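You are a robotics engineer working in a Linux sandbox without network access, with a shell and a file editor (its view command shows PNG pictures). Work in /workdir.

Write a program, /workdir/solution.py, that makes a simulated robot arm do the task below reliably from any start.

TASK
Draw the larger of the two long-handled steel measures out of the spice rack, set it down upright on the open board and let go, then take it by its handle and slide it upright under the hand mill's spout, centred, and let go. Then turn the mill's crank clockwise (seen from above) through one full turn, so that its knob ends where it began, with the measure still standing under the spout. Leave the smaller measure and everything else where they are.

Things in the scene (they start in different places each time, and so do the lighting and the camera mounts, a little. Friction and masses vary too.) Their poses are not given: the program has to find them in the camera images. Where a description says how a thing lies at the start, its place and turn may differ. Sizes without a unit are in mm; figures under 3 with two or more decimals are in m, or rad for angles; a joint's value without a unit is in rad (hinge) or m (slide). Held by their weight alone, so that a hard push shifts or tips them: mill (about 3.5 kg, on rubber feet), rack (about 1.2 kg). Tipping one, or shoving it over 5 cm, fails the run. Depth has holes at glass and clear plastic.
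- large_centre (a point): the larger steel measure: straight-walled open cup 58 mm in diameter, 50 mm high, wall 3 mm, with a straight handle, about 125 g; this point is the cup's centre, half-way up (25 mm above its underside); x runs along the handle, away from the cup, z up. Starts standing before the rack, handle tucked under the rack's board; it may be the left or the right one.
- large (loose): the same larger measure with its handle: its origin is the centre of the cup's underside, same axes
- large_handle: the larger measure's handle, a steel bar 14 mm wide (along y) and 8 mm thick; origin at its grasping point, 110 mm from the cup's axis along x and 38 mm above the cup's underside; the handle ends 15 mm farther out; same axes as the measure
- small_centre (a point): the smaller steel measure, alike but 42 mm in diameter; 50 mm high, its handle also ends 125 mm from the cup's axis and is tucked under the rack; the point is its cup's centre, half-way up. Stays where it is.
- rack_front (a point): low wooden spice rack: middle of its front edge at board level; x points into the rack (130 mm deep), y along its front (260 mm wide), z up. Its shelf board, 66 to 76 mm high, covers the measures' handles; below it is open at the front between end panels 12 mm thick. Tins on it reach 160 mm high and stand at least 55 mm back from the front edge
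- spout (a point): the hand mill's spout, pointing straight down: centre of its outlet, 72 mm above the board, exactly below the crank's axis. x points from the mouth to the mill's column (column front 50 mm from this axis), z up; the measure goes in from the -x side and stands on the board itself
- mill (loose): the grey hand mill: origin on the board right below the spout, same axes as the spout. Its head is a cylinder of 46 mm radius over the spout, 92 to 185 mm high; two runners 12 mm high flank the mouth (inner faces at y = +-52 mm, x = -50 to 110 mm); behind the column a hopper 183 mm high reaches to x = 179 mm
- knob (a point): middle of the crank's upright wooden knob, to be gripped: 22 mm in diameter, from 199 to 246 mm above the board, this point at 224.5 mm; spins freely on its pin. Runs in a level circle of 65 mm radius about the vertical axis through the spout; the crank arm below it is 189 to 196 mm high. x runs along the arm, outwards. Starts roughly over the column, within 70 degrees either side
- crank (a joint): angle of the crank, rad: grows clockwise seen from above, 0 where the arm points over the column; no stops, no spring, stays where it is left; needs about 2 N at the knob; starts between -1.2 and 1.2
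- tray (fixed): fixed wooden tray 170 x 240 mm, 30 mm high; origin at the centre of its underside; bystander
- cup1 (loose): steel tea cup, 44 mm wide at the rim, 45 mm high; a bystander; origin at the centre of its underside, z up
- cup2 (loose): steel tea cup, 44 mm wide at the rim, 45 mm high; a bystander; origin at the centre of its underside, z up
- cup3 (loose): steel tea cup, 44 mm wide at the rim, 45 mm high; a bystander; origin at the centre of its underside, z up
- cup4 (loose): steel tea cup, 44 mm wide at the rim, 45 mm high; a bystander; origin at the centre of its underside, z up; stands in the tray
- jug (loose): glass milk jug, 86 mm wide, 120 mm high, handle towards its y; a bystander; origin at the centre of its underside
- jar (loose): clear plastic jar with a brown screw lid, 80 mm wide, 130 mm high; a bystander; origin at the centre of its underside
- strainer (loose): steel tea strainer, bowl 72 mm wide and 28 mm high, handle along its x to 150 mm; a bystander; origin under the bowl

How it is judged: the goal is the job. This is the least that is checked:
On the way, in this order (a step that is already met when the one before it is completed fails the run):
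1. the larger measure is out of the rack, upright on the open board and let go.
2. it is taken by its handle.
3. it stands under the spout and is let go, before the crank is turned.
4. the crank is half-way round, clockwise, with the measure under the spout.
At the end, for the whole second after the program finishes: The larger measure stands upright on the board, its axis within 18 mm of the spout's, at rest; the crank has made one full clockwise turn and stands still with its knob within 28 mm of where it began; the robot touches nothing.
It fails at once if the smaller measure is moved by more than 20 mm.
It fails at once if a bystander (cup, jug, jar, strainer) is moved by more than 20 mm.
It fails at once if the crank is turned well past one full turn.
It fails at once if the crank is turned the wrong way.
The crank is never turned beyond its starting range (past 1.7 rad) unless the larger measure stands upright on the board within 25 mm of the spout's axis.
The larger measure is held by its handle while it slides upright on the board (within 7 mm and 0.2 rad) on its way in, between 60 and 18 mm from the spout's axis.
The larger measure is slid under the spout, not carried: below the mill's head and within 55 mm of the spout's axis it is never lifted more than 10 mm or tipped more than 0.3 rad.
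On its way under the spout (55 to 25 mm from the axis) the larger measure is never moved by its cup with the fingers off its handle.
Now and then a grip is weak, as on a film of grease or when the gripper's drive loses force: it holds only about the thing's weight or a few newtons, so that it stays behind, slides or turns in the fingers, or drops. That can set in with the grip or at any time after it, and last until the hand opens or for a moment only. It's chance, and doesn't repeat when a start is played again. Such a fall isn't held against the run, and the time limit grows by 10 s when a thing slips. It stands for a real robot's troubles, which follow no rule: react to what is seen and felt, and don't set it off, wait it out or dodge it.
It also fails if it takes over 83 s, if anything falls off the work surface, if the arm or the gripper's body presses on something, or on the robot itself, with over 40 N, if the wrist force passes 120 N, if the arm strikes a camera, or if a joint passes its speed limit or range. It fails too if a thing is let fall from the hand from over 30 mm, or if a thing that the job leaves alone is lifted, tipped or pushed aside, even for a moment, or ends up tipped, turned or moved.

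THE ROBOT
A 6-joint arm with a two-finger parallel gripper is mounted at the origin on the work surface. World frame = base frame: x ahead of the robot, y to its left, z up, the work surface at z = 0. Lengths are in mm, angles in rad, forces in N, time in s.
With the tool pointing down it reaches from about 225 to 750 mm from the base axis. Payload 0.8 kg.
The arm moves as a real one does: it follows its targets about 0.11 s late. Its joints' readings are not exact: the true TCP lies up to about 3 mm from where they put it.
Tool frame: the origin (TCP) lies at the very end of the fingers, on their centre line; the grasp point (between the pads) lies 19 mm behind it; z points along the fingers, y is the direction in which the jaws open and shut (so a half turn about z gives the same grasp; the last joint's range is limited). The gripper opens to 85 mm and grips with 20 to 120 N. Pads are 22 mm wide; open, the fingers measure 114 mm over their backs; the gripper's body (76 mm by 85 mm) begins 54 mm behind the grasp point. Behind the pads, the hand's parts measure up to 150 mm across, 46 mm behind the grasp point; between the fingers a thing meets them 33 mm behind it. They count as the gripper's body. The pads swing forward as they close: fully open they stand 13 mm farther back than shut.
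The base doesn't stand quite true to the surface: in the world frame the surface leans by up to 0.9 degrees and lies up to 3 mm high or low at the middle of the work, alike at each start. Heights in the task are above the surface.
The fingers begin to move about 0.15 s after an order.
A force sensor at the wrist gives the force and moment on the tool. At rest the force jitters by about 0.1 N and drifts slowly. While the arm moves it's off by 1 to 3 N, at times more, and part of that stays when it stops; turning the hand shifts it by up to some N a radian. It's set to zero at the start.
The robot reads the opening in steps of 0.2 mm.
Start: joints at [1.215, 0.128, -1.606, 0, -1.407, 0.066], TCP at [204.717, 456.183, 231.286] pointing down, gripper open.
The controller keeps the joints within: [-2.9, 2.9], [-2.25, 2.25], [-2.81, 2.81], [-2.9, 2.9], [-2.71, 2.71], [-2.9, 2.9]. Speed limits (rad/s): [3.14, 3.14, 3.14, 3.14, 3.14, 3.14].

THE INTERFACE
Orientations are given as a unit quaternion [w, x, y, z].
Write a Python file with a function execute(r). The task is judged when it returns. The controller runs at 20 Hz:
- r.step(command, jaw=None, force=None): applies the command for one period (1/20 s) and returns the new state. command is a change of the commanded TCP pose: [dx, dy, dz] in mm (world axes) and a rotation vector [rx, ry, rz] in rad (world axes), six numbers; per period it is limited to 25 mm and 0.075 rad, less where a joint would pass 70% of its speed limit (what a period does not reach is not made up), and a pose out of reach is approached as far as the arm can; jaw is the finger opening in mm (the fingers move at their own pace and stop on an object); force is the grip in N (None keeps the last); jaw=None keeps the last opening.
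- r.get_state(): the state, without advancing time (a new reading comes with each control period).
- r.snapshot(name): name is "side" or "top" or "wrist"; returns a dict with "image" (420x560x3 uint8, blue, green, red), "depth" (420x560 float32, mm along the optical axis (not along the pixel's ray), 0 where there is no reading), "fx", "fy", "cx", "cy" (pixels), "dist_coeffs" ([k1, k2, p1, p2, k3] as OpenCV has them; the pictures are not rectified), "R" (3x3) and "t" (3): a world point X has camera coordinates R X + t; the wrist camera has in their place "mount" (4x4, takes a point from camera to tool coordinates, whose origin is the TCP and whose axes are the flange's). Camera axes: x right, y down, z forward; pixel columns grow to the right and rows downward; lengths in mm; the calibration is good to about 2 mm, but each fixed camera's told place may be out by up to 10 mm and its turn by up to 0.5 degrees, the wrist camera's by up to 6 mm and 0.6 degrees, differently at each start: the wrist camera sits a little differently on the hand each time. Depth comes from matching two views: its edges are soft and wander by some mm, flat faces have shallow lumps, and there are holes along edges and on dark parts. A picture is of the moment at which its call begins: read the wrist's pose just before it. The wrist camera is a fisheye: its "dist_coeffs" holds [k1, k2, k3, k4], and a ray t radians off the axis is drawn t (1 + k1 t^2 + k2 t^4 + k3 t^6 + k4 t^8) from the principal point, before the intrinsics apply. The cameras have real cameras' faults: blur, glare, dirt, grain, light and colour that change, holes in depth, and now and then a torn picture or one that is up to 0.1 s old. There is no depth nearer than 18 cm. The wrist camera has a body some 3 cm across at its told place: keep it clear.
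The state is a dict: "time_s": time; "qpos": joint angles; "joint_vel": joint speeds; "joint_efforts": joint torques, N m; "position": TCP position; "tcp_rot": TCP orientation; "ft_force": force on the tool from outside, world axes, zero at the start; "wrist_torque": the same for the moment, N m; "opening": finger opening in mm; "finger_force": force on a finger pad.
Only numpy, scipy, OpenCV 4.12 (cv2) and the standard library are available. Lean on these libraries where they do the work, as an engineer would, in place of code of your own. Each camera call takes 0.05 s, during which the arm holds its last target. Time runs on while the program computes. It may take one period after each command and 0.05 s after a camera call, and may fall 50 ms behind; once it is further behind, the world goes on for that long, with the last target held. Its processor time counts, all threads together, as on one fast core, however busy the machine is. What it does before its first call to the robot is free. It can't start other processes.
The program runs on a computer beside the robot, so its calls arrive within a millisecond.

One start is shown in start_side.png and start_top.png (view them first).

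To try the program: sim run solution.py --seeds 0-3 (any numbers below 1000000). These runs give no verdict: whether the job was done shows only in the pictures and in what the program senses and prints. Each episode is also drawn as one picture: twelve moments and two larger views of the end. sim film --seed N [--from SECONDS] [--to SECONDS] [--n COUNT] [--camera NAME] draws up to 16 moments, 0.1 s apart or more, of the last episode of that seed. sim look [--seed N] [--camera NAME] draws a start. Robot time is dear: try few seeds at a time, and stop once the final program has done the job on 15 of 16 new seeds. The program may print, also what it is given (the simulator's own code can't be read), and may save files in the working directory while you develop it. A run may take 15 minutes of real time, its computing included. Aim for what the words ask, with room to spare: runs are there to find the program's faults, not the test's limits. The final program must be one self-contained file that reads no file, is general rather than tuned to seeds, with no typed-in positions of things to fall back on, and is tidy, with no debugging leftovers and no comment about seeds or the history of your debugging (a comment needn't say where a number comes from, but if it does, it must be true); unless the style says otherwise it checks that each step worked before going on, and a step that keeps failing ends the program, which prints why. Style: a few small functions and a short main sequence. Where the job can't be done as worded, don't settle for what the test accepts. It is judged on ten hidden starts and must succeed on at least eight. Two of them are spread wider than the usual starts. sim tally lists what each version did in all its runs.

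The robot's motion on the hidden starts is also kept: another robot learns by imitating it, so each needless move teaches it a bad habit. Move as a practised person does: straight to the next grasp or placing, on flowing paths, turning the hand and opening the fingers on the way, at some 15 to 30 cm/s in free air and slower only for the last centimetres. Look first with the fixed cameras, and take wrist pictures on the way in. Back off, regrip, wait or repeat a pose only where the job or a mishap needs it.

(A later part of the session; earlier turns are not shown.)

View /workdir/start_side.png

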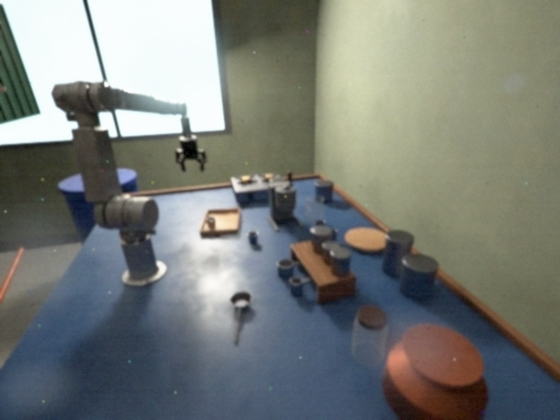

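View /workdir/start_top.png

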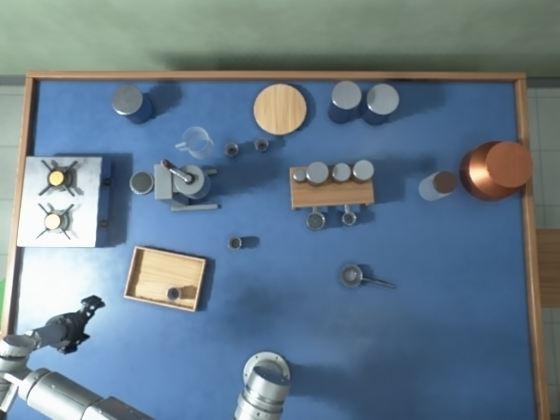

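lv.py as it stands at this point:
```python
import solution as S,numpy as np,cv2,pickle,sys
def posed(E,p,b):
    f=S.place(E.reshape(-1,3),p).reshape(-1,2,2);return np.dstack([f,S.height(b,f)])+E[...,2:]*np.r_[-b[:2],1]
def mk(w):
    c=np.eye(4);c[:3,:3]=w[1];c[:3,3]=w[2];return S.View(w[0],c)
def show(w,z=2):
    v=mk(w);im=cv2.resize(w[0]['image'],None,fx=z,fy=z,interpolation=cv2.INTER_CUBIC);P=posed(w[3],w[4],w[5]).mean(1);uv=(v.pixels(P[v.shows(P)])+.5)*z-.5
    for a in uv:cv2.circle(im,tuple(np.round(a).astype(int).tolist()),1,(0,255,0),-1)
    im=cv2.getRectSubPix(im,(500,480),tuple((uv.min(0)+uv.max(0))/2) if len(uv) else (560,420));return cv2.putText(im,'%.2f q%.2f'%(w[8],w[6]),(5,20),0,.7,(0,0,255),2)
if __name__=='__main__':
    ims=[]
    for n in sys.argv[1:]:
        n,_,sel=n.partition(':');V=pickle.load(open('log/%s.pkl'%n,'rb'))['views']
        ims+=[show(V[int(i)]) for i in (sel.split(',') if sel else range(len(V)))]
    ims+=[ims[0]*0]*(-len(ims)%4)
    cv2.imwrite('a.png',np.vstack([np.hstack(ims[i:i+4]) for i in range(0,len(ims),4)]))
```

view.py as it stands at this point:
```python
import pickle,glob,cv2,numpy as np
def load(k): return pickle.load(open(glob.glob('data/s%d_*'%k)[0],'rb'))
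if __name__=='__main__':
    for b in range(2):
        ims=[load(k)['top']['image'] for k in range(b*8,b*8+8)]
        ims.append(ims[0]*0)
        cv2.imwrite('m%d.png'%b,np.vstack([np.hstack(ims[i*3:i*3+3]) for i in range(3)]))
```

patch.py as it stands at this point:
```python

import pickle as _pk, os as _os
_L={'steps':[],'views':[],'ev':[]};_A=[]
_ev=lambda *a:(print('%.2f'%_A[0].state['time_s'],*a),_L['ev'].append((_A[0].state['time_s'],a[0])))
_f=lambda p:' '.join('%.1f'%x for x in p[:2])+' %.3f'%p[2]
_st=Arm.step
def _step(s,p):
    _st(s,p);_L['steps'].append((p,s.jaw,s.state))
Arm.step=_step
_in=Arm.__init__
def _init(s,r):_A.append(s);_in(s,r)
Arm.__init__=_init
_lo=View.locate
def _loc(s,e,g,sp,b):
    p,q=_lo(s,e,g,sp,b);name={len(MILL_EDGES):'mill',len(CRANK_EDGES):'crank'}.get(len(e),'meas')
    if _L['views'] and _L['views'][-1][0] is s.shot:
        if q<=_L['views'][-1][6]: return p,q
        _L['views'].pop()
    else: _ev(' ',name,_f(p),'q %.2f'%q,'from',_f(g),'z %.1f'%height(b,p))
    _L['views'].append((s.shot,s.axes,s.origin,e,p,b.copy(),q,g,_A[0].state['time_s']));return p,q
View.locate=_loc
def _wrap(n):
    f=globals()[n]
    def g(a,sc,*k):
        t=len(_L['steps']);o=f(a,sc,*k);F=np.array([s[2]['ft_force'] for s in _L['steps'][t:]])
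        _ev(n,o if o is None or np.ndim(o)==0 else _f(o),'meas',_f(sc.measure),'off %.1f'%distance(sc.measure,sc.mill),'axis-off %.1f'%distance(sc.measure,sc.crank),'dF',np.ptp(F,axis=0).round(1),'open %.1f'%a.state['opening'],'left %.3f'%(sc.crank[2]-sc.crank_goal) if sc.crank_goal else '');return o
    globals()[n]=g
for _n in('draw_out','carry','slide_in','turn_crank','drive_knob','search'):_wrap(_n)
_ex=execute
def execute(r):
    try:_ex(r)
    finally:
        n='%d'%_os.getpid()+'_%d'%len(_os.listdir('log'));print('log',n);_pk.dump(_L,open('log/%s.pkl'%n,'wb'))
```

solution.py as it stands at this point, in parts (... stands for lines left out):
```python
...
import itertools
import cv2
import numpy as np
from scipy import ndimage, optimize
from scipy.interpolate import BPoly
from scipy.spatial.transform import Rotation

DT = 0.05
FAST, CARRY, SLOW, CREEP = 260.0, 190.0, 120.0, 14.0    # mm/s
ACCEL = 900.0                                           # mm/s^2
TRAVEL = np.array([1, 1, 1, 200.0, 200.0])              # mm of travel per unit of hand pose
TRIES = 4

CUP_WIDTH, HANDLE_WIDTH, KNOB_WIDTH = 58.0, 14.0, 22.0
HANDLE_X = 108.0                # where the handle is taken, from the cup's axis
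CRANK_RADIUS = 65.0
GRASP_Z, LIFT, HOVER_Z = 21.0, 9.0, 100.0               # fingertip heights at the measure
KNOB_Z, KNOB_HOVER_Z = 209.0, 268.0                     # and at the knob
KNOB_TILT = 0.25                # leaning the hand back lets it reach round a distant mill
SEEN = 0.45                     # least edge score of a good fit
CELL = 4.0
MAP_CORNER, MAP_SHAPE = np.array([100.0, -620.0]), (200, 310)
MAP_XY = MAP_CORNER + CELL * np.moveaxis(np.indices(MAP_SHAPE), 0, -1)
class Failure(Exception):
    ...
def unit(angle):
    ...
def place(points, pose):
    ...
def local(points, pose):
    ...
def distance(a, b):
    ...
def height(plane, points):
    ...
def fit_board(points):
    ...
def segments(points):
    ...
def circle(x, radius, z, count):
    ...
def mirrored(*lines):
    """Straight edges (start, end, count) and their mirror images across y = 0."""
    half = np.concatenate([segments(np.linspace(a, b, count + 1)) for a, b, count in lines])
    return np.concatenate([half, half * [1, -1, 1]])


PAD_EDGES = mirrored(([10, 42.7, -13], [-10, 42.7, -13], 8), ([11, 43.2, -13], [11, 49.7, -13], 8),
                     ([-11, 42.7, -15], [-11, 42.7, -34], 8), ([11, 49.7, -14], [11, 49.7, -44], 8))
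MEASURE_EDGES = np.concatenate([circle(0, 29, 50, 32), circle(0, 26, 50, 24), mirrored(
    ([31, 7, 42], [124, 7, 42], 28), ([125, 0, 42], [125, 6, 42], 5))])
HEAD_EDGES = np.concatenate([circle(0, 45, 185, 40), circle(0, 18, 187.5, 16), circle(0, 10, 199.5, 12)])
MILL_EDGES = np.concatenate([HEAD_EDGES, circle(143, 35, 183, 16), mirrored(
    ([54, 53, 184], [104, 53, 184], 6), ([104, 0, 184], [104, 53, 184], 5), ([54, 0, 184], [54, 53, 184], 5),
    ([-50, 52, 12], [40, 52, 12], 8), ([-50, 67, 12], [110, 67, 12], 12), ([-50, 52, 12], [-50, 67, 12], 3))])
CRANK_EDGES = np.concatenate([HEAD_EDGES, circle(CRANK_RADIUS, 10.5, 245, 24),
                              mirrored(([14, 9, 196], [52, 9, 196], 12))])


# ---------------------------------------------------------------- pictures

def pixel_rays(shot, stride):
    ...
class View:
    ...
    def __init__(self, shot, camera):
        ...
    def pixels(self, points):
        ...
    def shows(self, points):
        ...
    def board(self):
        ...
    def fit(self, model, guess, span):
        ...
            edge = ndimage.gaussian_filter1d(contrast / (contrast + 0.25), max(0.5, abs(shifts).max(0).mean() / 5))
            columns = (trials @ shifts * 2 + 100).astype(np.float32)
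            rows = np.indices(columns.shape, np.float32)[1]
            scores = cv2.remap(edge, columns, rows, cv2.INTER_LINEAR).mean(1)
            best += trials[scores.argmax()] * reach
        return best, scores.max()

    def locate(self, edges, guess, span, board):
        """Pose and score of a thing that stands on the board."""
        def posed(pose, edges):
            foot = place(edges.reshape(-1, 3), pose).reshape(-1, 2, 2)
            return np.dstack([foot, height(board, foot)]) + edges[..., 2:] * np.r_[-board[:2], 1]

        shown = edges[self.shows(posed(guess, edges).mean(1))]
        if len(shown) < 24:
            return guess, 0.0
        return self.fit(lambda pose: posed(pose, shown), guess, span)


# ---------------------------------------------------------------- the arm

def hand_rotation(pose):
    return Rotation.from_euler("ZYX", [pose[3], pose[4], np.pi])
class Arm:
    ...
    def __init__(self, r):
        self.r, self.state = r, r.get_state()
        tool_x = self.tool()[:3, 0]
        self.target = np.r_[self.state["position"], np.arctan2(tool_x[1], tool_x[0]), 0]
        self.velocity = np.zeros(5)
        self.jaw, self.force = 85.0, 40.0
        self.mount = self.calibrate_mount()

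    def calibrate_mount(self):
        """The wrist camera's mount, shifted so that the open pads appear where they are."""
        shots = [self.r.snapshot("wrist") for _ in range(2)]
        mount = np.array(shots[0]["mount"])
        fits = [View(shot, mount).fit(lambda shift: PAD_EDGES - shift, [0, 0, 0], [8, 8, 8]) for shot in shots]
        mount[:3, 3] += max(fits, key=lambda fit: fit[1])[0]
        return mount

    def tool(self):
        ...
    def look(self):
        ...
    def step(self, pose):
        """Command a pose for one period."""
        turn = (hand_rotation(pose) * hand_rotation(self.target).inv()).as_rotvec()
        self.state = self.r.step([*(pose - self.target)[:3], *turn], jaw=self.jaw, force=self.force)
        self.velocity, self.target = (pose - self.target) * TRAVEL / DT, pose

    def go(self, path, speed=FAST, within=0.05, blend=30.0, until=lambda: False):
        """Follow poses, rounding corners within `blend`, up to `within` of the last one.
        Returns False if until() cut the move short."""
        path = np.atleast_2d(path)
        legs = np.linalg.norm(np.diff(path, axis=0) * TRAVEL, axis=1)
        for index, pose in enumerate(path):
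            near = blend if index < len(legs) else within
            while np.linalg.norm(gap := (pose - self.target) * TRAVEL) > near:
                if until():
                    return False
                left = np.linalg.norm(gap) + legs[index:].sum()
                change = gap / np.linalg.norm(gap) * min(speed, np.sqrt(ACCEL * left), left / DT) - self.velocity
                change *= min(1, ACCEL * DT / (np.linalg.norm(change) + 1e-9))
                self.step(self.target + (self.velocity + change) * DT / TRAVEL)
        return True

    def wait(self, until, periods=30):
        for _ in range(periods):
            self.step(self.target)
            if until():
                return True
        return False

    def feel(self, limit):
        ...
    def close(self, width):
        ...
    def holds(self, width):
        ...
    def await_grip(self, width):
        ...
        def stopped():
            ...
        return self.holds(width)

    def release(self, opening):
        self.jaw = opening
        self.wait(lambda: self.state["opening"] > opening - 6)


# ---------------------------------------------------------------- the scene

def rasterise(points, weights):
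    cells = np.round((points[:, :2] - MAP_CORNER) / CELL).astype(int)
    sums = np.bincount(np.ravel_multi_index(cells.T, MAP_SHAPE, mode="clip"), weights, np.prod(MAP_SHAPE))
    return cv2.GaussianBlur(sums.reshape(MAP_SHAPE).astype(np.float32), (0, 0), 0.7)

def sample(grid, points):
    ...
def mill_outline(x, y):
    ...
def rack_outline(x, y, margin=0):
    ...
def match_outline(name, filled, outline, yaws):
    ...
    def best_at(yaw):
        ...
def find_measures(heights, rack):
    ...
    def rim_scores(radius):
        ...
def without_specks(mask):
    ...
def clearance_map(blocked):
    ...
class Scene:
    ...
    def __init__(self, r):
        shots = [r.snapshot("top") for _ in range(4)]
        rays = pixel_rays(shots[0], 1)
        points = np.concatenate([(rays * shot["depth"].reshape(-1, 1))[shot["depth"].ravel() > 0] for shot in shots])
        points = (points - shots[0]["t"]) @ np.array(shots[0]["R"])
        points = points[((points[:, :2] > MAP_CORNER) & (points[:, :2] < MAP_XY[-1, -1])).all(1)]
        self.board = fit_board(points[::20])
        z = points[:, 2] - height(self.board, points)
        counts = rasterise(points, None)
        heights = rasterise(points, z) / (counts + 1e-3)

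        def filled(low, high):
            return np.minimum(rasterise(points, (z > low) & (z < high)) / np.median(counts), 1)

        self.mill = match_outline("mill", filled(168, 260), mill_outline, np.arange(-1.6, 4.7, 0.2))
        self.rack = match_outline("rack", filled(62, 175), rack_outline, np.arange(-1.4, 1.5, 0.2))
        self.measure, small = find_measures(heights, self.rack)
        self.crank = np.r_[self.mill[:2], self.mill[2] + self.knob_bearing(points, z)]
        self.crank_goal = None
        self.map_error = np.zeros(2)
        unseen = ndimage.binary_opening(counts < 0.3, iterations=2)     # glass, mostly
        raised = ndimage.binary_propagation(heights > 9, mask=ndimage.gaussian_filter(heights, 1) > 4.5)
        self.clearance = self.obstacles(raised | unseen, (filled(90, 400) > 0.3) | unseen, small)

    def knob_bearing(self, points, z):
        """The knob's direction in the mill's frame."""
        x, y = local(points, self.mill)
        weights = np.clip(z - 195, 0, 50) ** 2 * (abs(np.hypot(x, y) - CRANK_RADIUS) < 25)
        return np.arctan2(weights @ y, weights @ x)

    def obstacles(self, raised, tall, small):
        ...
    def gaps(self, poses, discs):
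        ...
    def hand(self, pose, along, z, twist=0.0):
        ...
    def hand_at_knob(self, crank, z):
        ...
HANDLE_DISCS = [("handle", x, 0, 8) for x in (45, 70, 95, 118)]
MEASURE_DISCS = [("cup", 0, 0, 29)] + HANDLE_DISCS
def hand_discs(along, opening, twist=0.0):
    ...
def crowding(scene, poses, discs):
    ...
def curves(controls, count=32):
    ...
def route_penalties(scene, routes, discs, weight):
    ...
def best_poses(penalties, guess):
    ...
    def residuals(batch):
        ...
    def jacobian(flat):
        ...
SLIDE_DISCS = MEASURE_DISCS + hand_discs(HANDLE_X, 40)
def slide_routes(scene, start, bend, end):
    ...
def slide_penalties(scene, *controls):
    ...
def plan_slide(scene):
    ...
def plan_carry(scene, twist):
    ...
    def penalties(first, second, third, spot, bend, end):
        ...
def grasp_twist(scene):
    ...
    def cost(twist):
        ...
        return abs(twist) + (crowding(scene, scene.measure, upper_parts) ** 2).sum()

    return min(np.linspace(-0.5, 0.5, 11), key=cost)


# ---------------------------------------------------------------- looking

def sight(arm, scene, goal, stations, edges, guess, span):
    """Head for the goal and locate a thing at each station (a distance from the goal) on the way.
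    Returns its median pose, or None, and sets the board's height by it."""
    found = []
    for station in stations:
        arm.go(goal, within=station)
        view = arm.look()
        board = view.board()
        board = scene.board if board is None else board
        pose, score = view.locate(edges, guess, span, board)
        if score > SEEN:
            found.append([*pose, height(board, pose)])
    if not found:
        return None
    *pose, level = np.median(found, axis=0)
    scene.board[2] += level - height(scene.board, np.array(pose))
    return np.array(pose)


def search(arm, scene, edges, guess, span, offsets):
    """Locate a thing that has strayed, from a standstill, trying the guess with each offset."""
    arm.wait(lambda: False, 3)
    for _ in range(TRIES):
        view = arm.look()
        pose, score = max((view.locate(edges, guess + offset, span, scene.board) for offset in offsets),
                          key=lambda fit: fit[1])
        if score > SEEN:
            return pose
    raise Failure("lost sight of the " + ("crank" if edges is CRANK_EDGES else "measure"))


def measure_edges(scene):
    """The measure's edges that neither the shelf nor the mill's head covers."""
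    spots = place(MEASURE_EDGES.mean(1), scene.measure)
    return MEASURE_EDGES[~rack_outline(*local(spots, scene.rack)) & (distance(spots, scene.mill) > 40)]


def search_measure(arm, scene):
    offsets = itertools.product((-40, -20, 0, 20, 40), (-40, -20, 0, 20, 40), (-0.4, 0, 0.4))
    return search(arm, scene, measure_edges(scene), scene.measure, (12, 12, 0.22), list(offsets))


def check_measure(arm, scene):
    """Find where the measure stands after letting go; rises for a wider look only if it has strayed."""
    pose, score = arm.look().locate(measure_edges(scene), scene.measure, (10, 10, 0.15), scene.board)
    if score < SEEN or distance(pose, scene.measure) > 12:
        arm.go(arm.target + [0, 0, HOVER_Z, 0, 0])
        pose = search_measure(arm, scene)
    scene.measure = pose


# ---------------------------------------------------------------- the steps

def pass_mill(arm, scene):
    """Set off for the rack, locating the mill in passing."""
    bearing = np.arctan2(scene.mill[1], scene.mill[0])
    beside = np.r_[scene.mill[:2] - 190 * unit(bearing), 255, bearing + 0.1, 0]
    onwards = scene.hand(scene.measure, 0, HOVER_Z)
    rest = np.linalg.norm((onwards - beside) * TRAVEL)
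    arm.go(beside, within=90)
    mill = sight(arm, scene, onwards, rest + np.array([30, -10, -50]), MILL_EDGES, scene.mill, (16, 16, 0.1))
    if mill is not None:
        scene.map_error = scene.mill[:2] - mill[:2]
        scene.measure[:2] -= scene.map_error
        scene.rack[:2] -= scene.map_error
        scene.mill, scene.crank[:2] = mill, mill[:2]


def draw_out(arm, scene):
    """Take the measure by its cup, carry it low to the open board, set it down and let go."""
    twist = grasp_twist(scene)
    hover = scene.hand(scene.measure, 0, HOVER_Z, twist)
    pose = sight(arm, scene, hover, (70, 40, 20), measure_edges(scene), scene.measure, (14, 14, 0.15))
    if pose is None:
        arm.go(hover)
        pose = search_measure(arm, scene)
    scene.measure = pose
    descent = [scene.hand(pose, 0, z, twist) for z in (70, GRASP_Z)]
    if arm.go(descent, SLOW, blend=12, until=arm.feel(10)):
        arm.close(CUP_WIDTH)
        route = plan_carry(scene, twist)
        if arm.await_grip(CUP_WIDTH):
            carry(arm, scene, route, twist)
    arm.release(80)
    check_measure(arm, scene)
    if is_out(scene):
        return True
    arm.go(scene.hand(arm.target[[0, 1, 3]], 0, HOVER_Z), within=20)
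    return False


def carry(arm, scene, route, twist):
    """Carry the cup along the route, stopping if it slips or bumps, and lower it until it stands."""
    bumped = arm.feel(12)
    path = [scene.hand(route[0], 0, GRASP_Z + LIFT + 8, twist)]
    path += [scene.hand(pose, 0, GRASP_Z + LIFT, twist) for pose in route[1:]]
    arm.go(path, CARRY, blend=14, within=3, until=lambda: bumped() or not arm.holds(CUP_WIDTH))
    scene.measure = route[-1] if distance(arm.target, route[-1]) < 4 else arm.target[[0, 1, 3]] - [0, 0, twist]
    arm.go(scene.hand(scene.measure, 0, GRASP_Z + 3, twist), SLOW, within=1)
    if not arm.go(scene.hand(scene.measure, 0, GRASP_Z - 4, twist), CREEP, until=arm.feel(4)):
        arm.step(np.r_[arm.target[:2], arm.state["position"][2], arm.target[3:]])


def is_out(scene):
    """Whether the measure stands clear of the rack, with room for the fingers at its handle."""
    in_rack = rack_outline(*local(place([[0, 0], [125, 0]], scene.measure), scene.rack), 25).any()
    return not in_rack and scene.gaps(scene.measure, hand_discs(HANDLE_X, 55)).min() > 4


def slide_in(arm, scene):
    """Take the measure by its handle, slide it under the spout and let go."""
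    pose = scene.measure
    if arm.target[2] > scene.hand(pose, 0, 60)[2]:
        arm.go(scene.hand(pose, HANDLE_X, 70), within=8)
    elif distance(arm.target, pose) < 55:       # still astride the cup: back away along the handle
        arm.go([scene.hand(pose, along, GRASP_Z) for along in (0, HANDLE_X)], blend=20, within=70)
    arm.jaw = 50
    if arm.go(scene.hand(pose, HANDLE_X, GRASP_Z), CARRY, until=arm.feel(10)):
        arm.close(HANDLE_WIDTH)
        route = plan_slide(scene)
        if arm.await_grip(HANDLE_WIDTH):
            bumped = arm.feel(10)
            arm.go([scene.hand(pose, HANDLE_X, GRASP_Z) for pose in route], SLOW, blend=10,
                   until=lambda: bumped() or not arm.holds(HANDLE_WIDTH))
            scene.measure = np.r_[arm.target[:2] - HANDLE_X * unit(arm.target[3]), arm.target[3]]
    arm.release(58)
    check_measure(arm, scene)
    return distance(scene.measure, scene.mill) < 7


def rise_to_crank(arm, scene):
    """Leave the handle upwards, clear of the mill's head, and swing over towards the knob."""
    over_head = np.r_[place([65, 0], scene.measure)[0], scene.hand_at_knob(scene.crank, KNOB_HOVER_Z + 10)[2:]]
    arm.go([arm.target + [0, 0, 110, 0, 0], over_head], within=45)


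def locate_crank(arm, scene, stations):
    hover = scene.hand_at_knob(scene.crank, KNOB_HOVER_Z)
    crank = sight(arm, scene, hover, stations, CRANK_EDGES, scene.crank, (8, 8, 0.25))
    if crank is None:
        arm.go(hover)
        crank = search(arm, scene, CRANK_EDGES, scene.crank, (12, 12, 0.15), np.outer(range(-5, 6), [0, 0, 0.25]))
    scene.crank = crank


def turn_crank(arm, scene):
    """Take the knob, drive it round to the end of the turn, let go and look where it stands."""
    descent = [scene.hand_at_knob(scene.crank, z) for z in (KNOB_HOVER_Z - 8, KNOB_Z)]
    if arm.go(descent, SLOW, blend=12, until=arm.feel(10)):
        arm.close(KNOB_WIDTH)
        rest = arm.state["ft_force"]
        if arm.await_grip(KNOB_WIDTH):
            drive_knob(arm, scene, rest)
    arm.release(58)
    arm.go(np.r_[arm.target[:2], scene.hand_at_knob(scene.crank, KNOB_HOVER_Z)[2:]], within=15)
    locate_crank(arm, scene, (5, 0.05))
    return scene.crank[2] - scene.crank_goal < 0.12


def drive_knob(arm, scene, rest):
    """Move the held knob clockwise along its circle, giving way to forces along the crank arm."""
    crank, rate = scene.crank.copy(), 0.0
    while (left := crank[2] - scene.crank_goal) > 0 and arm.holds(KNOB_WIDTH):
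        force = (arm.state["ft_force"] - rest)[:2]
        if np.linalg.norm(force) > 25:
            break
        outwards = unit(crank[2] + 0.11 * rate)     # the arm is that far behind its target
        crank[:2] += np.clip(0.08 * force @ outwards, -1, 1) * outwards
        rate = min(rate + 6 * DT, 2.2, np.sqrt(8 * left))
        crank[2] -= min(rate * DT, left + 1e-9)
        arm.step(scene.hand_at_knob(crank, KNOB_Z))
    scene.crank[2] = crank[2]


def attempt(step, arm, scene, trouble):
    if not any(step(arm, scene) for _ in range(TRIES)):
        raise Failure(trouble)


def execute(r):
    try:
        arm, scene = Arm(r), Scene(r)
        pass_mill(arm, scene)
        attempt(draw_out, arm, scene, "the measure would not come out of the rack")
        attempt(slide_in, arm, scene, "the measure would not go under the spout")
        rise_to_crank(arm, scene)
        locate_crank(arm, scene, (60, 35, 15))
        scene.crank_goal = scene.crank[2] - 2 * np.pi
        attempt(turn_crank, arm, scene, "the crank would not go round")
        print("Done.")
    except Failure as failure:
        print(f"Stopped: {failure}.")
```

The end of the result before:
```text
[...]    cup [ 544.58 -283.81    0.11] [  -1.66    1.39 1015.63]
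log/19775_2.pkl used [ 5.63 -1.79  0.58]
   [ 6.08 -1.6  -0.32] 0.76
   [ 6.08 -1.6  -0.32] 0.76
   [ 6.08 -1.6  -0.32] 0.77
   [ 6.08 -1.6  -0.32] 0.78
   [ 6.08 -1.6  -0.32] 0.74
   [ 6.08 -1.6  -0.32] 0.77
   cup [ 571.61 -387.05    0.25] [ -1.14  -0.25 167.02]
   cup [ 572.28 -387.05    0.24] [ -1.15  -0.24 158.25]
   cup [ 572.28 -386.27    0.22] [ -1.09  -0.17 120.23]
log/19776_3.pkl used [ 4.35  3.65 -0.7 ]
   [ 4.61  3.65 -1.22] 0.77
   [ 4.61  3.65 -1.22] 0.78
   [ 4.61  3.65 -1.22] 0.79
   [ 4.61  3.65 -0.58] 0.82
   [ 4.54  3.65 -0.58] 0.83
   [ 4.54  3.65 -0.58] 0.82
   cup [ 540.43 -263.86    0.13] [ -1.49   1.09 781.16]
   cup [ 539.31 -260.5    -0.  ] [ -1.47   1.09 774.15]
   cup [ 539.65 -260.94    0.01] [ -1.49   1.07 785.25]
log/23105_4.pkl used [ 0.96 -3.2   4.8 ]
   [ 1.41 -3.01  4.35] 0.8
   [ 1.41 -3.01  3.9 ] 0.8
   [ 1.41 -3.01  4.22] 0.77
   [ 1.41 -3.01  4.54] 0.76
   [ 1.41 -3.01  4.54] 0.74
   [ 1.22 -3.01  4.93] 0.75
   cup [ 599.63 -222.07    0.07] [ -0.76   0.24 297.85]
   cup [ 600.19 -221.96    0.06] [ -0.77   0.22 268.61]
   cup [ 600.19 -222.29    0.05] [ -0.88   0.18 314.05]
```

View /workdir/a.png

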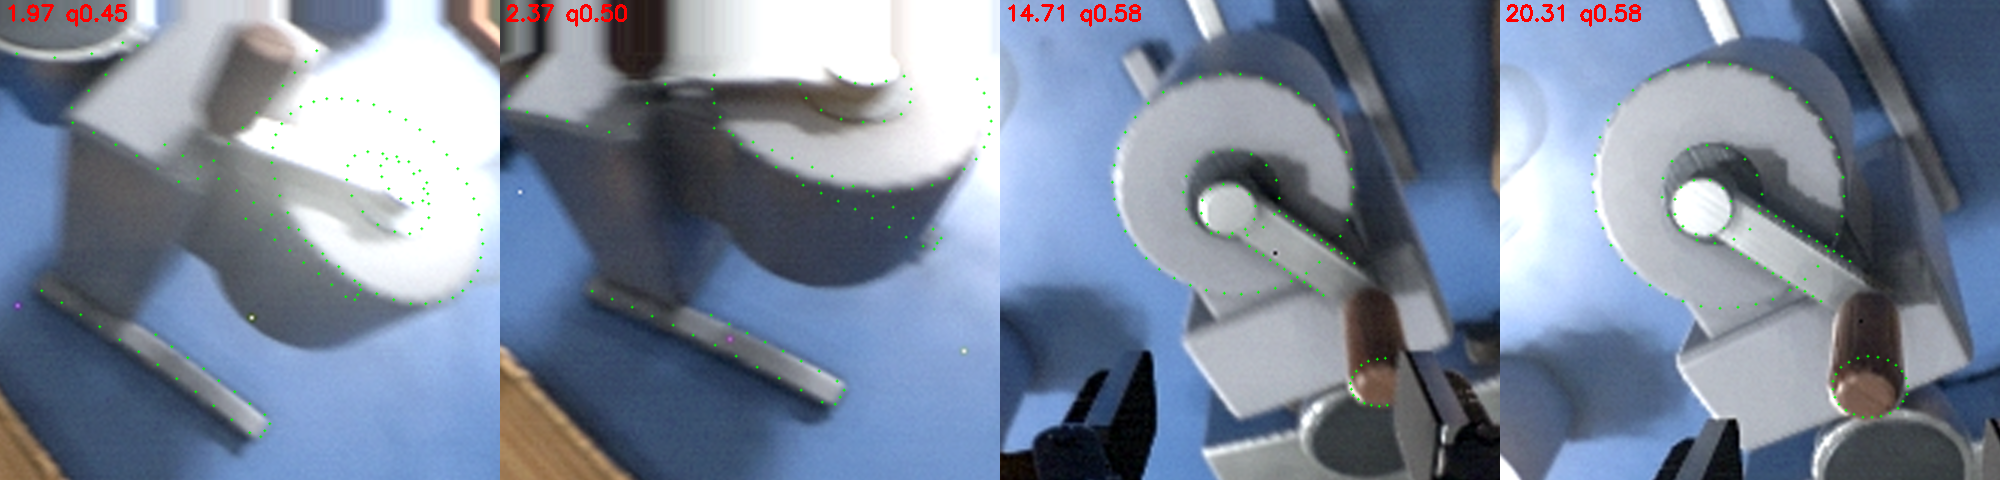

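```bash
cd /workdir; cat > an3.py <<'E'
from lv import *
import glob,os,itertools,time
from view import load
np.set_printoptions(suppress=True,linewidth=200,precision=2)
rng=np.random.default_rng(0)
bad=[0,0];t=time.time()
for k in range(36):
    s=dict(load(k)['wrist']);im=s['image'];out=[]
    for g,nz in((1,0),(.5,2),(.35,3),(1,10)):
        s['image']=np.clip(im*g+rng.normal(0,nz+1e-6,im.shape),0,255).astype(np.uint8);v=S.View(s,np.array(s['mount']));m=lambda p:S.PAD_EDGES-p
        a=v.fit(m,[0,0,0],[8,8,8]);b=max((v.fit(m,st,[4.5]*3) for st in itertools.product((-2,5),(-3.5,3.5),(-2,5))),key=lambda f:f[1]);out.append((a[0],b[0]))
    out=np.array(out);e=abs(out-out[0,1]).max(2);bad+=(e>1.6).sum(0)
    if e.max()>1.6:print(k,e.T)
print(bad,time.time()-t)
V=[w for n in sorted(glob.glob('log/*.pkl'),key=os.path.getmtime)[-4:] for w in pickle.load(open(n,'rb'))['views'] if len(w[3])==len(S.CRANK_EDGES)]
V=[[mk(w),w[4],w[5]] for w in V]
def sc(v,E):
    E=E[v.shows(E.mean(1))]
    if not len(E):return 0
    uv=v.pixels(E);mid=uv.mean(1);n=(uv[:,1]-uv[:,0])[:,::-1]*[1,-1];n/=np.linalg.norm(n,axis=1)[:,None]
    at=(mid[:,None]+n[:,None]*np.array([-.5,.5])[:,None]).astype(np.float32);pr=cv2.remap(v.image,at,None,cv2.INTER_LINEAR)
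    e=np.linalg.norm(pr[:,1]-pr[:,0],axis=1)/2;return (e/(e+.5)).mean()
dims=dict(head=[45,185],collar=[18,187.5],hub=[10,199.5],knob=[10.5,245],arm=[9,196])
def part(k,d):
    return S.mirrored(([14,d[0],d[1]],[52,d[0],d[1]],12)) if k=='arm' else S.circle(65*(k=='knob'),*d,{'head':40,'collar':16,'hub':12,'knob':24}[k])
for it in range(3):
    for k in dims:
        b=max((np.mean([sc(v,posed(part(k,np.add(dims[k],d)),p,b)) for v,p,b in V]),d) for d in itertools.product(np.arange(-1.5,1.6,.5),np.arange(-3,3.1,1)));dims[k]=np.add(dims[k],b[1]).tolist();print(k,dims[k],round(b[0],2),end='; ')
    E=np.concatenate([part(k,d) for k,d in dims.items()]);print()
    for w in V:w[1]=w[0].locate(E,w[1],(3,3,.1),w[2])[0]
for w in V:
    r=np.array([w[0].locate(E,w[1]+rng.uniform(-1,1,3)*[6,6,.15],(8,8,.25),w[2])[0] for _ in range(6)]);print(w[1],abs(r-w[1]).max(0))
E
OMP_NUM_THREADS=1 python3 an3.py
```

```text
1 [[7.68 7.68 7.68 7.68]
 [0.   0.18 0.   0.  ]]
[4 0] 10.45048713684082
head [44.0, 186.0] 0.48; collar [18.5, 187.5] 0.46; hub [10.5, 198.5] 0.53; knob [9.0, 247.0] 0.45; arm [8.5, 196.0] 0.58; 
head [44.0, 186.0] 0.49; collar [18.5, 187.5] 0.48; hub [10.5, 199.5] 0.54; knob [8.5, 246.0] 0.5; arm [8.0, 197.0] 0.62; 
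head [44.0, 186.0] 0.49; collar [18.5, 187.5] 0.48; hub [10.5, 199.5] 0.54; knob [8.5, 246.0] 0.51; arm [8.0, 197.0] 0.63; 
[518.56 243.52   0.62] [0.27 1.03 0.01]
[519.2  243.88   0.63] [0.16 0.39 0.01]
[518.77 244.38   0.61] [0.41 0.24 0.01]
[518.89 244.72  -5.7 ] [0.46 0.18 0.01]
[518.37 244.44  -5.71] [0.49 0.26 0.01]
[522.34 206.96   2.16] [0.4  0.56 0.03]
[522.08 208.3    2.19] [0.45 0.95 0.02]
[521.6  208.1    2.18] [0.3  0.34 0.01]
[521.6  207.42  -4.14] [0.33 0.51 0.  ]
[521.48 207.66  -4.13] [0.29 0.33 0.01]
[548.55 209.68   1.31] [0.31 0.44 0.02]
[548.41 209.82   1.31] [0.38 0.48 0.01]
[548.35 210.68   1.32] [0.41 0.41 0.01]
[548.31 211.2   -5.01] [0.27 0.16 0.01]
[548.31 211.08  -5.02] [0.47 0.37 0.01]
[631.99 323.     2.52] [0.51 0.69 0.04]
[631.26 322.96   2.5 ] [0.4  0.4  0.02]
[631.26 323.33   2.51] [0.19 0.49 0.  ]
[630.88 323.65  -3.78] [0.27 0.3  0.01]
[630.45 323.2   -3.79] [0.29 0.35 0.01]
```

```bash
cd /workdir; python3 - <<'E'
s=open('solution.py').read()
def rep(a,b):
    global s
    assert a in s,a
    s=s.replace(a,b)
rep('''FAST, CARRY, SLOW, CREEP = 260.0, 190.0, 120.0, 14.0    # mm/s''','''FAST, CARRY, SLOW, CREEP = 260.0, 220.0, 150.0, 14.0    # mm/s''')
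rep('[1, 1, 1, 200.0, 200.0]','[1, 1, 1, 180.0, 180.0]')
rep("circle(0, 45, 185, 40), circle(0, 18, 187.5, 16), circle(0, 10, 199.5, 12)","circle(0, 44, 186, 40), circle(0, 18.5, 187.5, 16), circle(0, 10.5, 199.5, 12)")
rep("circle(CRANK_RADIUS, 10.5, 245, 24)","circle(CRANK_RADIUS, 8.5, 246, 16)")
rep("([14, 9, 196], [52, 9, 196], 12)","([14, 8, 197], [52, 8, 197], 16)")
rep('''        fits = [View(shot, mount).fit(lambda shift: PAD_EDGES - shift, [0, 0, 0], [8, 8, 8]) for shot in shots]
        mount[:3, 3] += max(fits, key=lambda fit: fit[1])[0]
''','''        fits = [view.fit(lambda shift: PAD_EDGES - shift, start, [5, 5, 5])
                for view in [View(shot, mount) for shot in shots] for start in itertools.product((-4, 4), repeat=3)]
        mount[:3, 3] += max(fits, key=lambda fit: fit[1])[0]
''')
rep('''    def locate(self, edges, guess, span, board):
        """Pose and score of a thing that stands on the board."""''','''    def locate(self, edges, guesses, span, board):
        """Pose and score of a thing that stands on the board: the best fit from any of the guesses."""''')
rep('''        shown = edges[self.shows(posed(guess, edges).mean(1))]
        if len(shown) < 24:
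            return guess, 0.0
        return self.fit(lambda pose: posed(pose, shown), guess, span)
''','''        def fit_from(guess):
            shown = edges[self.shows(posed(guess, edges).mean(1))]
            return self.fit(lambda pose: posed(pose, shown), guess, span) if len(shown) >= 24 else (guess, 0.0)

        return max(map(fit_from, np.atleast_2d(guesses)), key=lambda fit: fit[1])
''')
rep('''                if until():
                    return False
''','''                if until():
                    self.velocity = np.zeros(5)
                    return False
''')
a=s.index('    def wait(');b=s.index('# ---------------------------------------------------------------- the scene')
s=s[:a]+'''    def wait(self, periods, until=lambda: False):
        for _ in range(periods):
            self.step(self.target)
            if until():
                break

    def feel(self, up, aside=12):
        """A test for the force on the hand leaving its present value by more than the limits."""
        rest = self.state["ft_force"]
        return lambda: (abs(self.state["ft_force"] - rest) > [aside, aside, up]).any()

    def close(self, width):
        self.jaw = width - 12
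        self.step(self.target)

    def await_grip(self, width):
        """Wait for the closing fingers to stop; tells whether they hold a thing of that width."""
        def stopped():
            last, self.gripped = self.gripped, self.state["opening"]
            return self.gripped < width + 3 and abs(self.gripped - last) < 0.3

        self.gripped = self.state["opening"]
        self.wait(30, stopped)
        return abs(self.gripped - width) < 3

    def slipped(self):
        """A thing that slides off the pads or turns between them changes the opening."""
        return abs(self.state["opening"] - self.gripped) > 1.3

    def release(self, opening):
        self.jaw = opening
        self.wait(30, lambda: self.state["opening"] > opening - 6)


'''+s[b:]
rep("self.jaw, self.force = 85.0, 40.0","self.jaw = self.gripped = 85.0")
rep("force=self.force","force=GRIP")
rep("TRIES = 4\n","GRIP = 40.0                                             # N\nTRIES = 4\n")
rep('''        self.board = fit_board(points[::20])
''','''        self.board = fit_board(points[::20])
        self.board_facts = [[250, 0, 0, 250 * self.board[0]], [0, 250, 0, 250 * self.board[1]]]
''')
rep('''    def knob_bearing''','''    def note_board(self, point, z):
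        """Refit the board to the slope seen from the top and all heights seen from the wrist."""
        self.board_facts.append([*point[:2], 1, z])
        facts = np.array(self.board_facts)
        self.board = np.linalg.lstsq(facts[:, :3], facts[:, 3], rcond=None)[0]

    def knob_bearing''')
a=s.index('def sight(');b=s.index('def attempt')
s=s[:a]+'''def sight(arm, scene, goal, stations, edges, guess, span):
    """Head for the goal and locate a thing at each station (a distance from the goal) on the way.
    Returns its median pose, which a stale or torn picture does not spoil, or None."""
    found = []
    for station in stations:
        arm.go(goal, within=station)
        view = arm.look()
        board, seen = scene.board.copy(), view.board()
        if seen is not None:
            board[2] += height(seen, guess) - height(board, guess)
        pose, score = view.locate(edges, guess, span, board)
        if score > SEEN:
            found.append([*pose, height(board, pose)])
    if not found:
        return None
    median = np.median(found, axis=0)
    scene.note_board(median[:2], median[3])
    return median[:3]


def search(arm, scene, name, edges, guesses, span):
    """Locate a thing that has strayed, from a standstill."""
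    arm.wait(3)
    for _ in range(TRIES):
        pose, score = arm.look().locate(edges, guesses, span, scene.board)
        if score > SEEN:
            return pose
    raise Failure(f"lost sight of the {name}")


def search_crank(arm, scene):
    guesses = scene.crank + np.outer(np.linspace(-1.5, 1.5, 11), [0, 0, 1])
    return search(arm, scene, "crank", CRANK_EDGES, guesses, (12, 12, 0.2))


def search_measure(arm, scene):
    offsets = itertools.product((-40, -20, 0, 20, 40), (-40, -20, 0, 20, 40), (-0.4, 0, 0.4))
    return search(arm, scene, "measure", measure_edges(scene), scene.measure + list(offsets), (12, 12, 0.22))


def measure_edges(scene):
    """The measure's edges that neither the shelf nor the mill's head covers."""
    spots = place(MEASURE_EDGES.mean(1), scene.measure)
    return MEASURE_EDGES[~rack_outline(*local(spots, scene.rack)) & (distance(spots, scene.mill) > 40)]


def check_measure(arm, scene):
    """Find where the measure stands after letting go; rises for a wider look only if it has strayed."""
    expected = scene.measure
    trailing = expected + np.outer((0, 22, 44, 66), [*unit(expected[2]), 0])
    pose, score = arm.look().locate(measure_edges(scene), trailing, (12, 10, 0.15), scene.board)
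    if score > SEEN:
        scene.measure = pose
    if score <= SEEN or distance(pose, expected) > 12:
        arm.go(arm.target + [0, 0, HOVER_Z, 0, 0])
        scene.measure = search_measure(arm, scene)


# ---------------------------------------------------------------- the steps

def pass_mill(arm, scene):
    """Set off for the rack, locating the mill in passing."""
    bearing = np.arctan2(scene.mill[1], scene.mill[0])
    beside = np.r_[scene.mill[:2] - 215 * unit(bearing), 255, bearing + 0.1, 0]
    onwards = scene.hand(scene.measure, 0, HOVER_Z)
    rest = np.linalg.norm((onwards - beside) * TRAVEL)
    arm.go(beside, within=70)
    mill = sight(arm, scene, onwards, rest + np.array([20, -20, -60]), MILL_EDGES, scene.mill, (18, 18, 0.1))
    if mill is not None:
        scene.map_error = scene.mill[:2] - mill[:2]
        scene.measure[:2] -= scene.map_error
        scene.rack[:2] -= scene.map_error
        scene.mill, scene.crank[:2] = mill, mill[:2]


def draw_out(arm, scene):
    """Take the measure by its cup, carry it low to the open board, set it down and let go."""
    twist = grasp_twist(scene)
    hover = scene.hand(scene.measure, 0, HOVER_Z, twist)
    pose = sight(arm, scene, hover, (70, 40, 20), measure_edges(scene), scene.measure, (15, 15, 0.18))
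    if pose is None:
        arm.go(hover)
        pose = search_measure(arm, scene)
    scene.measure = pose
    if arm.go([scene.hand(pose, 0, z, twist) for z in (70, GRASP_Z)], SLOW, blend=12, until=arm.feel(8)):
        arm.close(CUP_WIDTH)
        route = plan_carry(scene, twist)
        if arm.await_grip(CUP_WIDTH):
            carry(arm, scene, route, twist)
    arm.release(80)
    check_measure(arm, scene)
    return is_out(scene)


def carry(arm, scene, route, twist):
    """Carry the cup along the route, stopping if it slips or bumps, and lower it until it stands."""
    bumped, stands = arm.feel(6, 16), arm.feel(3.5, np.inf)
    path = [scene.hand(pose, 0, GRASP_Z + LIFT, twist) for pose in route]
    arm.go(path[0], within=3)
    arm.go(path, CARRY, blend=14, until=lambda: bumped() or arm.slipped())
    scene.measure = arm.target[[0, 1, 3]] - [0, 0, twist]
    for z, speed in ((GRASP_Z + 2.5, 35), (GRASP_Z - 4, CREEP)):
        if not arm.go(scene.hand(scene.measure, 0, z, twist), speed, until=stands):
            arm.step(np.r_[arm.target[:2], arm.state["position"][2], arm.target[3:]])
            break


def is_out(scene):
    """Whether the measure stands on the open board, with room to take its handle and slide it in."""
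    in_rack = rack_outline(*local(place([[0, 0], [125, 0]], scene.measure), scene.rack), 25).any()
    return (not in_rack and scene.gaps(scene.measure, hand_discs(HANDLE_X, 55)).min() > 4
            and scene.gaps(plan_slide(scene), SLIDE_DISCS).min() > 2)


def slide_in(arm, scene):
    """Take the measure by its handle, slide it under the spout and let go."""
    grasp = scene.hand(scene.measure, HANDLE_X, GRASP_Z)
    if arm.target[2] > grasp[2] + 40:           # above it: over the handle first, then down
        arm.go([np.r_[grasp[:2], z, grasp[3:]] for z in (arm.target[2], grasp[2] + 50)], within=10)
    elif distance(arm.target, scene.measure) < 55:      # astride the cup: back away along the handle
        arm.go([scene.hand(scene.measure, 0, GRASP_Z), grasp], blend=20, within=70)
    arm.jaw = 45
    if arm.go(grasp, CARRY, until=arm.feel(8)):
        arm.close(HANDLE_WIDTH)
        path = [scene.hand(pose, HANDLE_X, GRASP_Z) for pose in plan_slide(scene)]
        if arm.await_grip(HANDLE_WIDTH):
            bumped = arm.feel(10, 10)
            arm.go(path, SLOW, blend=10, until=lambda: bumped() or arm.slipped())
            scene.measure = np.r_[arm.target[:2] - HANDLE_X * unit(arm.target[3]), arm.target[3]]
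    arm.release(58)
    check_measure(arm, scene)
    return distance(scene.measure, scene.mill) < 8


def put_under_spout(arm, scene):
    """Slide the measure in, then rise to the knob, checking the mill's axis from above on the way."""
    attempt(slide_in, arm, scene, "the measure would not slide under the spout")
    hover = scene.hand_at_knob(scene.crank, KNOB_HOVER_Z)
    clear_of_head = np.r_[place([65, 0], scene.measure)[0], hover[2] + 10, hover[3:]]
    arm.go([np.r_[arm.target[:2], hover[2] - 135, arm.target[3:]], clear_of_head], within=45)
    crank = sight(arm, scene, hover, (60, 35, 15), CRANK_EDGES, scene.crank, (10, 10, 0.25))
    scene.crank = search_crank(arm, scene) if crank is None else crank
    scene.mill[:2] = scene.crank[:2]
    return distance(scene.measure, scene.mill) < 11


def turn_crank(arm, scene):
    """Take the knob, drive it round to the end of the turn, let go and look where it stands."""
    held = False
    descent = [scene.hand_at_knob(scene.crank, z) for z in (KNOB_HOVER_Z - 8, KNOB_Z)]
    if arm.go(descent, SLOW, blend=12, until=arm.feel(8)):
        arm.close(KNOB_WIDTH)
        rest = arm.state["ft_force"]
        held = arm.await_grip(KNOB_WIDTH) and drive_knob(arm, scene, rest)
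    arm.release(58)
    above = np.r_[arm.target[:2], scene.hand_at_knob(scene.crank, KNOB_HOVER_Z)[2:]]
    crank = sight(arm, scene, above, (4, 0.05), CRANK_EDGES, scene.crank, (10, 10, 0.25))
    scene.crank = crank if held and crank is not None else search_crank(arm, scene)
    if distance(scene.crank, scene.measure) > 17:
        raise Failure("the mill has shifted away from the measure")
    return scene.crank_goal is not None and scene.crank[2] - scene.crank_goal < 0.12


def drive_knob(arm, scene, rest):
    """Move the held knob clockwise along its circle, giving way to forces along the crank arm.
    Returns False if the knob slips or sticks."""
    if scene.crank_goal is None:
        scene.crank_goal = scene.crank[2] - 2 * np.pi
    rate = give = 0.0
    while (left := scene.crank[2] - scene.crank_goal) > 1e-6:
        force = (arm.state["ft_force"] - rest)[:2]
        if arm.slipped() or np.linalg.norm(force) > 20:
            return False
        give += 0.07 * force @ unit(scene.crank[2] + 0.11 * rate)      # the arm is 0.11 s behind its target
        rate = min(rate + 6 * DT, 2.3, np.sqrt(8 * left))
        scene.crank[2] -= min(rate * DT, left)
        arm.step(scene.hand_at_knob(scene.crank, KNOB_Z) + np.r_[give * unit(scene.crank[2]), 0, 0, 0])
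    return True


'''+s[b:]
a=s.index('        attempt(slide_in, arm, scene, "the measure would not go');b=s.index('        attempt(turn_crank')
s=s[:a]+'        attempt(put_under_spout, arm, scene, "the measure would not stay centred under the spout")\n'+s[b:]
open('solution.py','w').write(s)
p=open('patch.py').read()
p=p.replace("'from',_f(g)","'from',_f(np.atleast_2d(g)[0])").replace("o if o is None or np.ndim(o)==0","o if o is None or np.ndim(o)==0").replace("F=np.array([s[2]['ft_force'] for s in _L['steps'][t:]])","F=np.array([s[2]['ft_force'] for s in _L['steps'][t-1:]]);ff=[s[2]['finger_force'] for s in _L['steps'][t:]]").replace("'open %.1f'%a.state['opening']","'open %.1f'%a.state['opening'],'weak %d'%sum(0<x<25 for x in ff)")
open('patch.py','w').write(p)
E
sed -i 's/    g1=sc/    sc.note_board(sc.mill,0);g1=sc/' off.py
cat solution.py patch.py > dev.py; sim run dev.py --seeds 1-4
```

```text
seed 1: ran (20.46 s, 0.46 s of it while the program computed)
  peaks (forces smoothed over 0.04 s; joint_speed as a share of its limit): {'wrist_N': 10.23, 'joint_speed': 0.35}
  printed:
    1.91   mill 582.7 321.5 1.698 q 0.43 from 572.0 332.0 1.690 z -1.0
    2.11   mill 582.2 319.8 1.698 q 0.46 from 572.0 332.0 1.690 z -0.7
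    2.31   mill 582.4 321.6 1.689 q 0.52 from 572.0 332.0 1.690 z -0.8
    3.76   meas 541.8 -205.3 -0.000 q 0.55 from 548.3 -205.3 -0.000 z -3.7
    3.96   meas 541.6 -204.9 -0.023 q 0.59 from 548.3 -205.3 -0.000 z -3.6
    4.11   meas 541.5 -204.5 -0.020 q 0.61 from 548.3 -205.3 -0.000 z -3.6
    8.86 carry None meas 594.6 183.8 -1.809 off 137.4 axis-off 137.4 dF [ 4.   6.1 11. ] open 57.8 weak 0 
    9.16   meas 594.9 184.4 -1.817 q 0.58 from 594.6 183.8 -1.809 z -1.6
    9.16 draw_out True meas 594.9 184.4 -1.817 off 136.9 axis-off 136.9 dF [ 4.9  6.9 14.7] open 77.4 weak 1 
    12.01   meas 582.0 320.4 -1.519 q 0.63 from 582.3 320.7 -1.514 z -0.0
    12.01 slide_in True meas 582.0 320.4 -1.519 off 0.4 axis-off 0.4 dF [1.8 3.4 2.3] open 56.1 weak 0 
    13.56   crank 581.5 322.7 2.158 q 0.53 from 582.3 320.7 2.108 z -0.9
    13.71   crank 581.1 323.9 2.178 q 0.58 from 582.3 320.7 2.108 z -0.6
    13.86   crank 580.8 323.7 2.164 q 0.61 from 582.3 320.7 2.108 z -0.5
    18.11 drive_knob True meas 582.0 320.4 -1.519 off 3.4 axis-off 3.4 dF [ 8.4 11.7  5.5] open 20.8 weak 0 left 0.000
    18.96   crank 580.3 324.5 -4.119 q 0.58 from 581.1 323.7 -4.119 z -0.4
    19.11   crank 580.3 324.5 -4.127 q 0.63 from 581.1 323.7 -4.119 z -0.5
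    19.11 turn_crank True meas 582.0 320.4 -1.519 off 3.4 axis-off 4.4 dF [ 8.4 11.7  7.2] open 58.0 weak 1 left -0.004
    Done.
    log 25330_5
seed 2: ran (21.33 s, 0.33 s of it while the program computed)
  peaks (forces smoothed over 0.04 s; joint_speed as a share of its limit): {'wrist_N': 9.27, 'joint_speed': 0.37}
  printed:
    2.08   mill 571.1 243.0 1.400 q 0.59 from 580.0 244.0 1.400 z 0.4
    2.28   mill 571.4 242.6 1.384 q 0.59 from 580.0 244.0 1.400 z 0.2
    2.48   mill 572.4 243.0 1.370 q 0.62 from 580.0 244.0 1.400 z -0.2
    4.23   meas 546.9 -343.8 -0.081 q 0.66 from 551.9 -351.3 -0.090 z -3.3
    4.43   meas 547.7 -344.1 -0.083 q 0.70 from 551.9 -351.3 -0.090 z -3.5
    4.58   meas 548.1 -343.9 -0.089 q 0.71 from 551.9 -351.3 -0.090 z -3.6
    9.63 carry None meas 545.4 100.5 -2.021 off 144.9 axis-off 144.9 dF [ 3.5  3.4 12.7] open 57.8 weak 0 
    9.93   meas 546.3 100.5 -2.063 q 0.64 from 545.4 100.5 -2.021 z -0.4
    9.93 draw_out True meas 546.3 100.5 -2.063 off 144.7 axis-off 144.7 dF [ 4.2  4.  14.6] open 77.3 weak 1 
    12.83   meas 569.0 242.6 -1.705 q 0.62 from 571.4 243.0 -1.723 z 0.4
    12.83 slide_in True meas 569.0 242.6 -1.705 off 2.4 axis-off 2.4 dF [2.1 2.4 2.9] open 56.1 weak 3 
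    14.38   crank 569.4 247.0 1.145 q 0.59 from 571.4 243.0 1.145 z -0.5
    14.53   crank 569.4 247.0 1.145 q 0.62 from 571.4 243.0 1.145 z -0.4
    14.73   crank 569.1 247.6 1.139 q 0.62 from 571.4 243.0 1.145 z -0.3
    18.98 drive_knob True meas 569.0 242.6 -1.705 off 4.4 axis-off 4.4 dF [ 6.9 10.3  5.5] open 21.0 weak 0 left 0.000
    19.83   crank 568.6 247.0 -5.088 q 0.60 from 569.4 247.0 -5.138 z -0.0
    19.98   crank 568.6 247.2 -5.146 q 0.63 from 569.4 247.0 -5.138 z -0.2
    19.98 turn_crank True meas 569.0 242.6 -1.705 off 4.4 axis-off 4.5 dF [ 6.9 10.3  8.7] open 58.0 weak 1 left 0.021
    Done.
    log 25333_8
seed 3: ran (20.6 s, 0.45 s of it while the program computed)
  peaks (forces smoothed over 0.04 s; joint_speed as a share of its limit): {'wrist_N': 9.36, 'joint_speed': 0.4}
  printed:
    2.30   mill 560.6 186.2 1.436 q 0.57 from 560.0 180.0 1.430 z -2.2
    2.50   mill 561.4 185.8 1.430 q 0.58 from 560.0 180.0 1.430 z -2.0
    2.70   mill 561.4 185.8 1.435 q 0.58 from 560.0 180.0 1.430 z -1.9
    3.90   meas 539.5 -231.1 0.097 q 0.63 from 542.5 -236.0 0.090 z -4.2
    4.05   meas 539.8 -230.9 0.081 q 0.71 from 542.5 -236.0 0.090 z -4.1
    4.25   meas 540.3 -230.8 0.084 q 0.71 from 542.5 -236.0 0.090 z -3.9
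    9.00 carry None meas 519.7 57.6 -2.150 off 134.8 axis-off 134.8 dF [ 4.2  3.1 11.2] open 57.8 weak 0 
    9.30   meas 520.0 57.1 -2.184 q 0.61 from 519.7 57.6 -2.150 z -2.2
    9.30 draw_out True meas 520.0 57.1 -2.184 off 135.2 axis-off 135.2 dF [ 4.3  7.  15.2] open 77.4 weak 1 
    12.20   meas 560.5 187.6 -1.830 q 0.67 from 561.4 185.8 -1.838 z -2.3
    12.20 slide_in True meas 560.5 187.6 -1.830 off 2.1 axis-off 2.1 dF [2.  1.9 2.9] open 56.1 weak 0 
    13.65   crank 561.4 188.1 2.426 q 0.72 from 561.4 185.8 2.340 z -1.7
    13.85   crank 560.6 187.8 2.420 q 0.71 from 561.4 185.8 2.340 z -1.5
    14.00   crank 560.0 188.2 2.416 q 0.70 from 561.4 185.8 2.340 z -1.3
    18.25 drive_knob True meas 560.5 187.6 -1.830 off 0.5 axis-off 0.5 dF [9.1 9.9 5.9] open 21.0 weak 0 left 0.000
    19.10   crank 559.8 188.1 -3.863 q 0.67 from 560.6 188.1 -3.863 z -1.0
    19.25   crank 559.8 188.1 -3.869 q 0.69 from 560.6 188.1 -3.863 z -1.1
    19.25 turn_crank True meas 560.5 187.6 -1.830 off 0.5 axis-off 0.8 dF [13.9 10.2  7.4] open 58.0 weak 1 left -0.003
    Done.
    log 25334_6
seed 4: ran (20.46 s, 0.31 s of it while the program computed)
  peaks (forces smoothed over 0.04 s; joint_speed as a share of its limit): {'wrist_N': 12.74, 'joint_speed': 0.41}
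  printed:
    2.11   mill 595.6 220.0 1.310 q 0.59 from 592.0 220.0 1.290 z 0.7
    2.31   mill 596.5 220.0 1.330 q 0.62 from 592.0 220.0 1.290 z 0.6
    2.56   mill 597.0 219.0 1.323 q 0.63 from 592.0 220.0 1.290 z 0.7
    3.41   meas 541.3 -117.6 0.245 q 0.65 from 538.8 -116.4 0.140 z -0.8
    3.61   meas 539.7 -114.9 0.146 q 0.68 from 538.8 -116.4 0.140 z -0.8
    3.76   meas 540.2 -114.9 0.134 q 0.73 from 538.8 -116.4 0.140 z -0.8
    8.26 carry None meas 549.8 96.3 -2.152 off 132.2 axis-off 132.2 dF [ 5.   2.5 10.6] open 57.1 weak 0 
    8.56   meas 553.2 97.9 -2.302 q 0.63 from 549.8 96.3 -2.152 z 0.5
    8.56 draw_out True meas 553.2 97.9 -2.302 off 129.5 axis-off 129.5 dF [ 5.5  4.8 15.5] open 76.8 weak 1 
    11.96   meas 594.4 219.6 -1.794 q 0.67 from 596.5 220.0 -1.812 z 0.8
    11.96 slide_in True meas 594.4 219.6 -1.794 off 2.1 axis-off 2.1 dF [2.7 1.9 2.8] open 56.1 weak 1 
    13.51   crank 598.1 220.8 1.101 q 0.68 from 596.5 220.0 1.011 z 0.9
    13.66   crank 597.7 221.2 1.071 q 0.71 from 596.5 220.0 1.011 z 0.8
    13.86   crank 597.7 222.0 1.071 q 0.70 from 596.5 220.0 1.011 z 0.7
    18.11 drive_knob True meas 594.4 219.6 -1.794 off 3.7 axis-off 3.7 dF [10.7 11.4  6.1] open 21.0 weak 0 left 0.000
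    18.96   crank 597.3 222.0 -5.232 q 0.71 from 597.7 221.2 -5.212 z 0.7
    19.11   crank 597.2 221.4 -5.276 q 0.73 from 597.7 221.2 -5.212 z 0.8
    19.11 turn_crank True meas 594.4 219.6 -1.794 off 3.7 axis-off 3.6 dF [10.7 11.4  9.5] open 58.0 weak 1 left -0.042
    Done.
    log 25336_7
seed 1 drawn, picture: /workdir/pics/film_48_1.png
seed 2 drawn, picture: /workdir/pics/film_48_2.png
seed 3 drawn, picture: /workdir/pics/film_48_3.png
seed 4 drawn, picture: /workdir/pics/film_48_4.png
4 run
```

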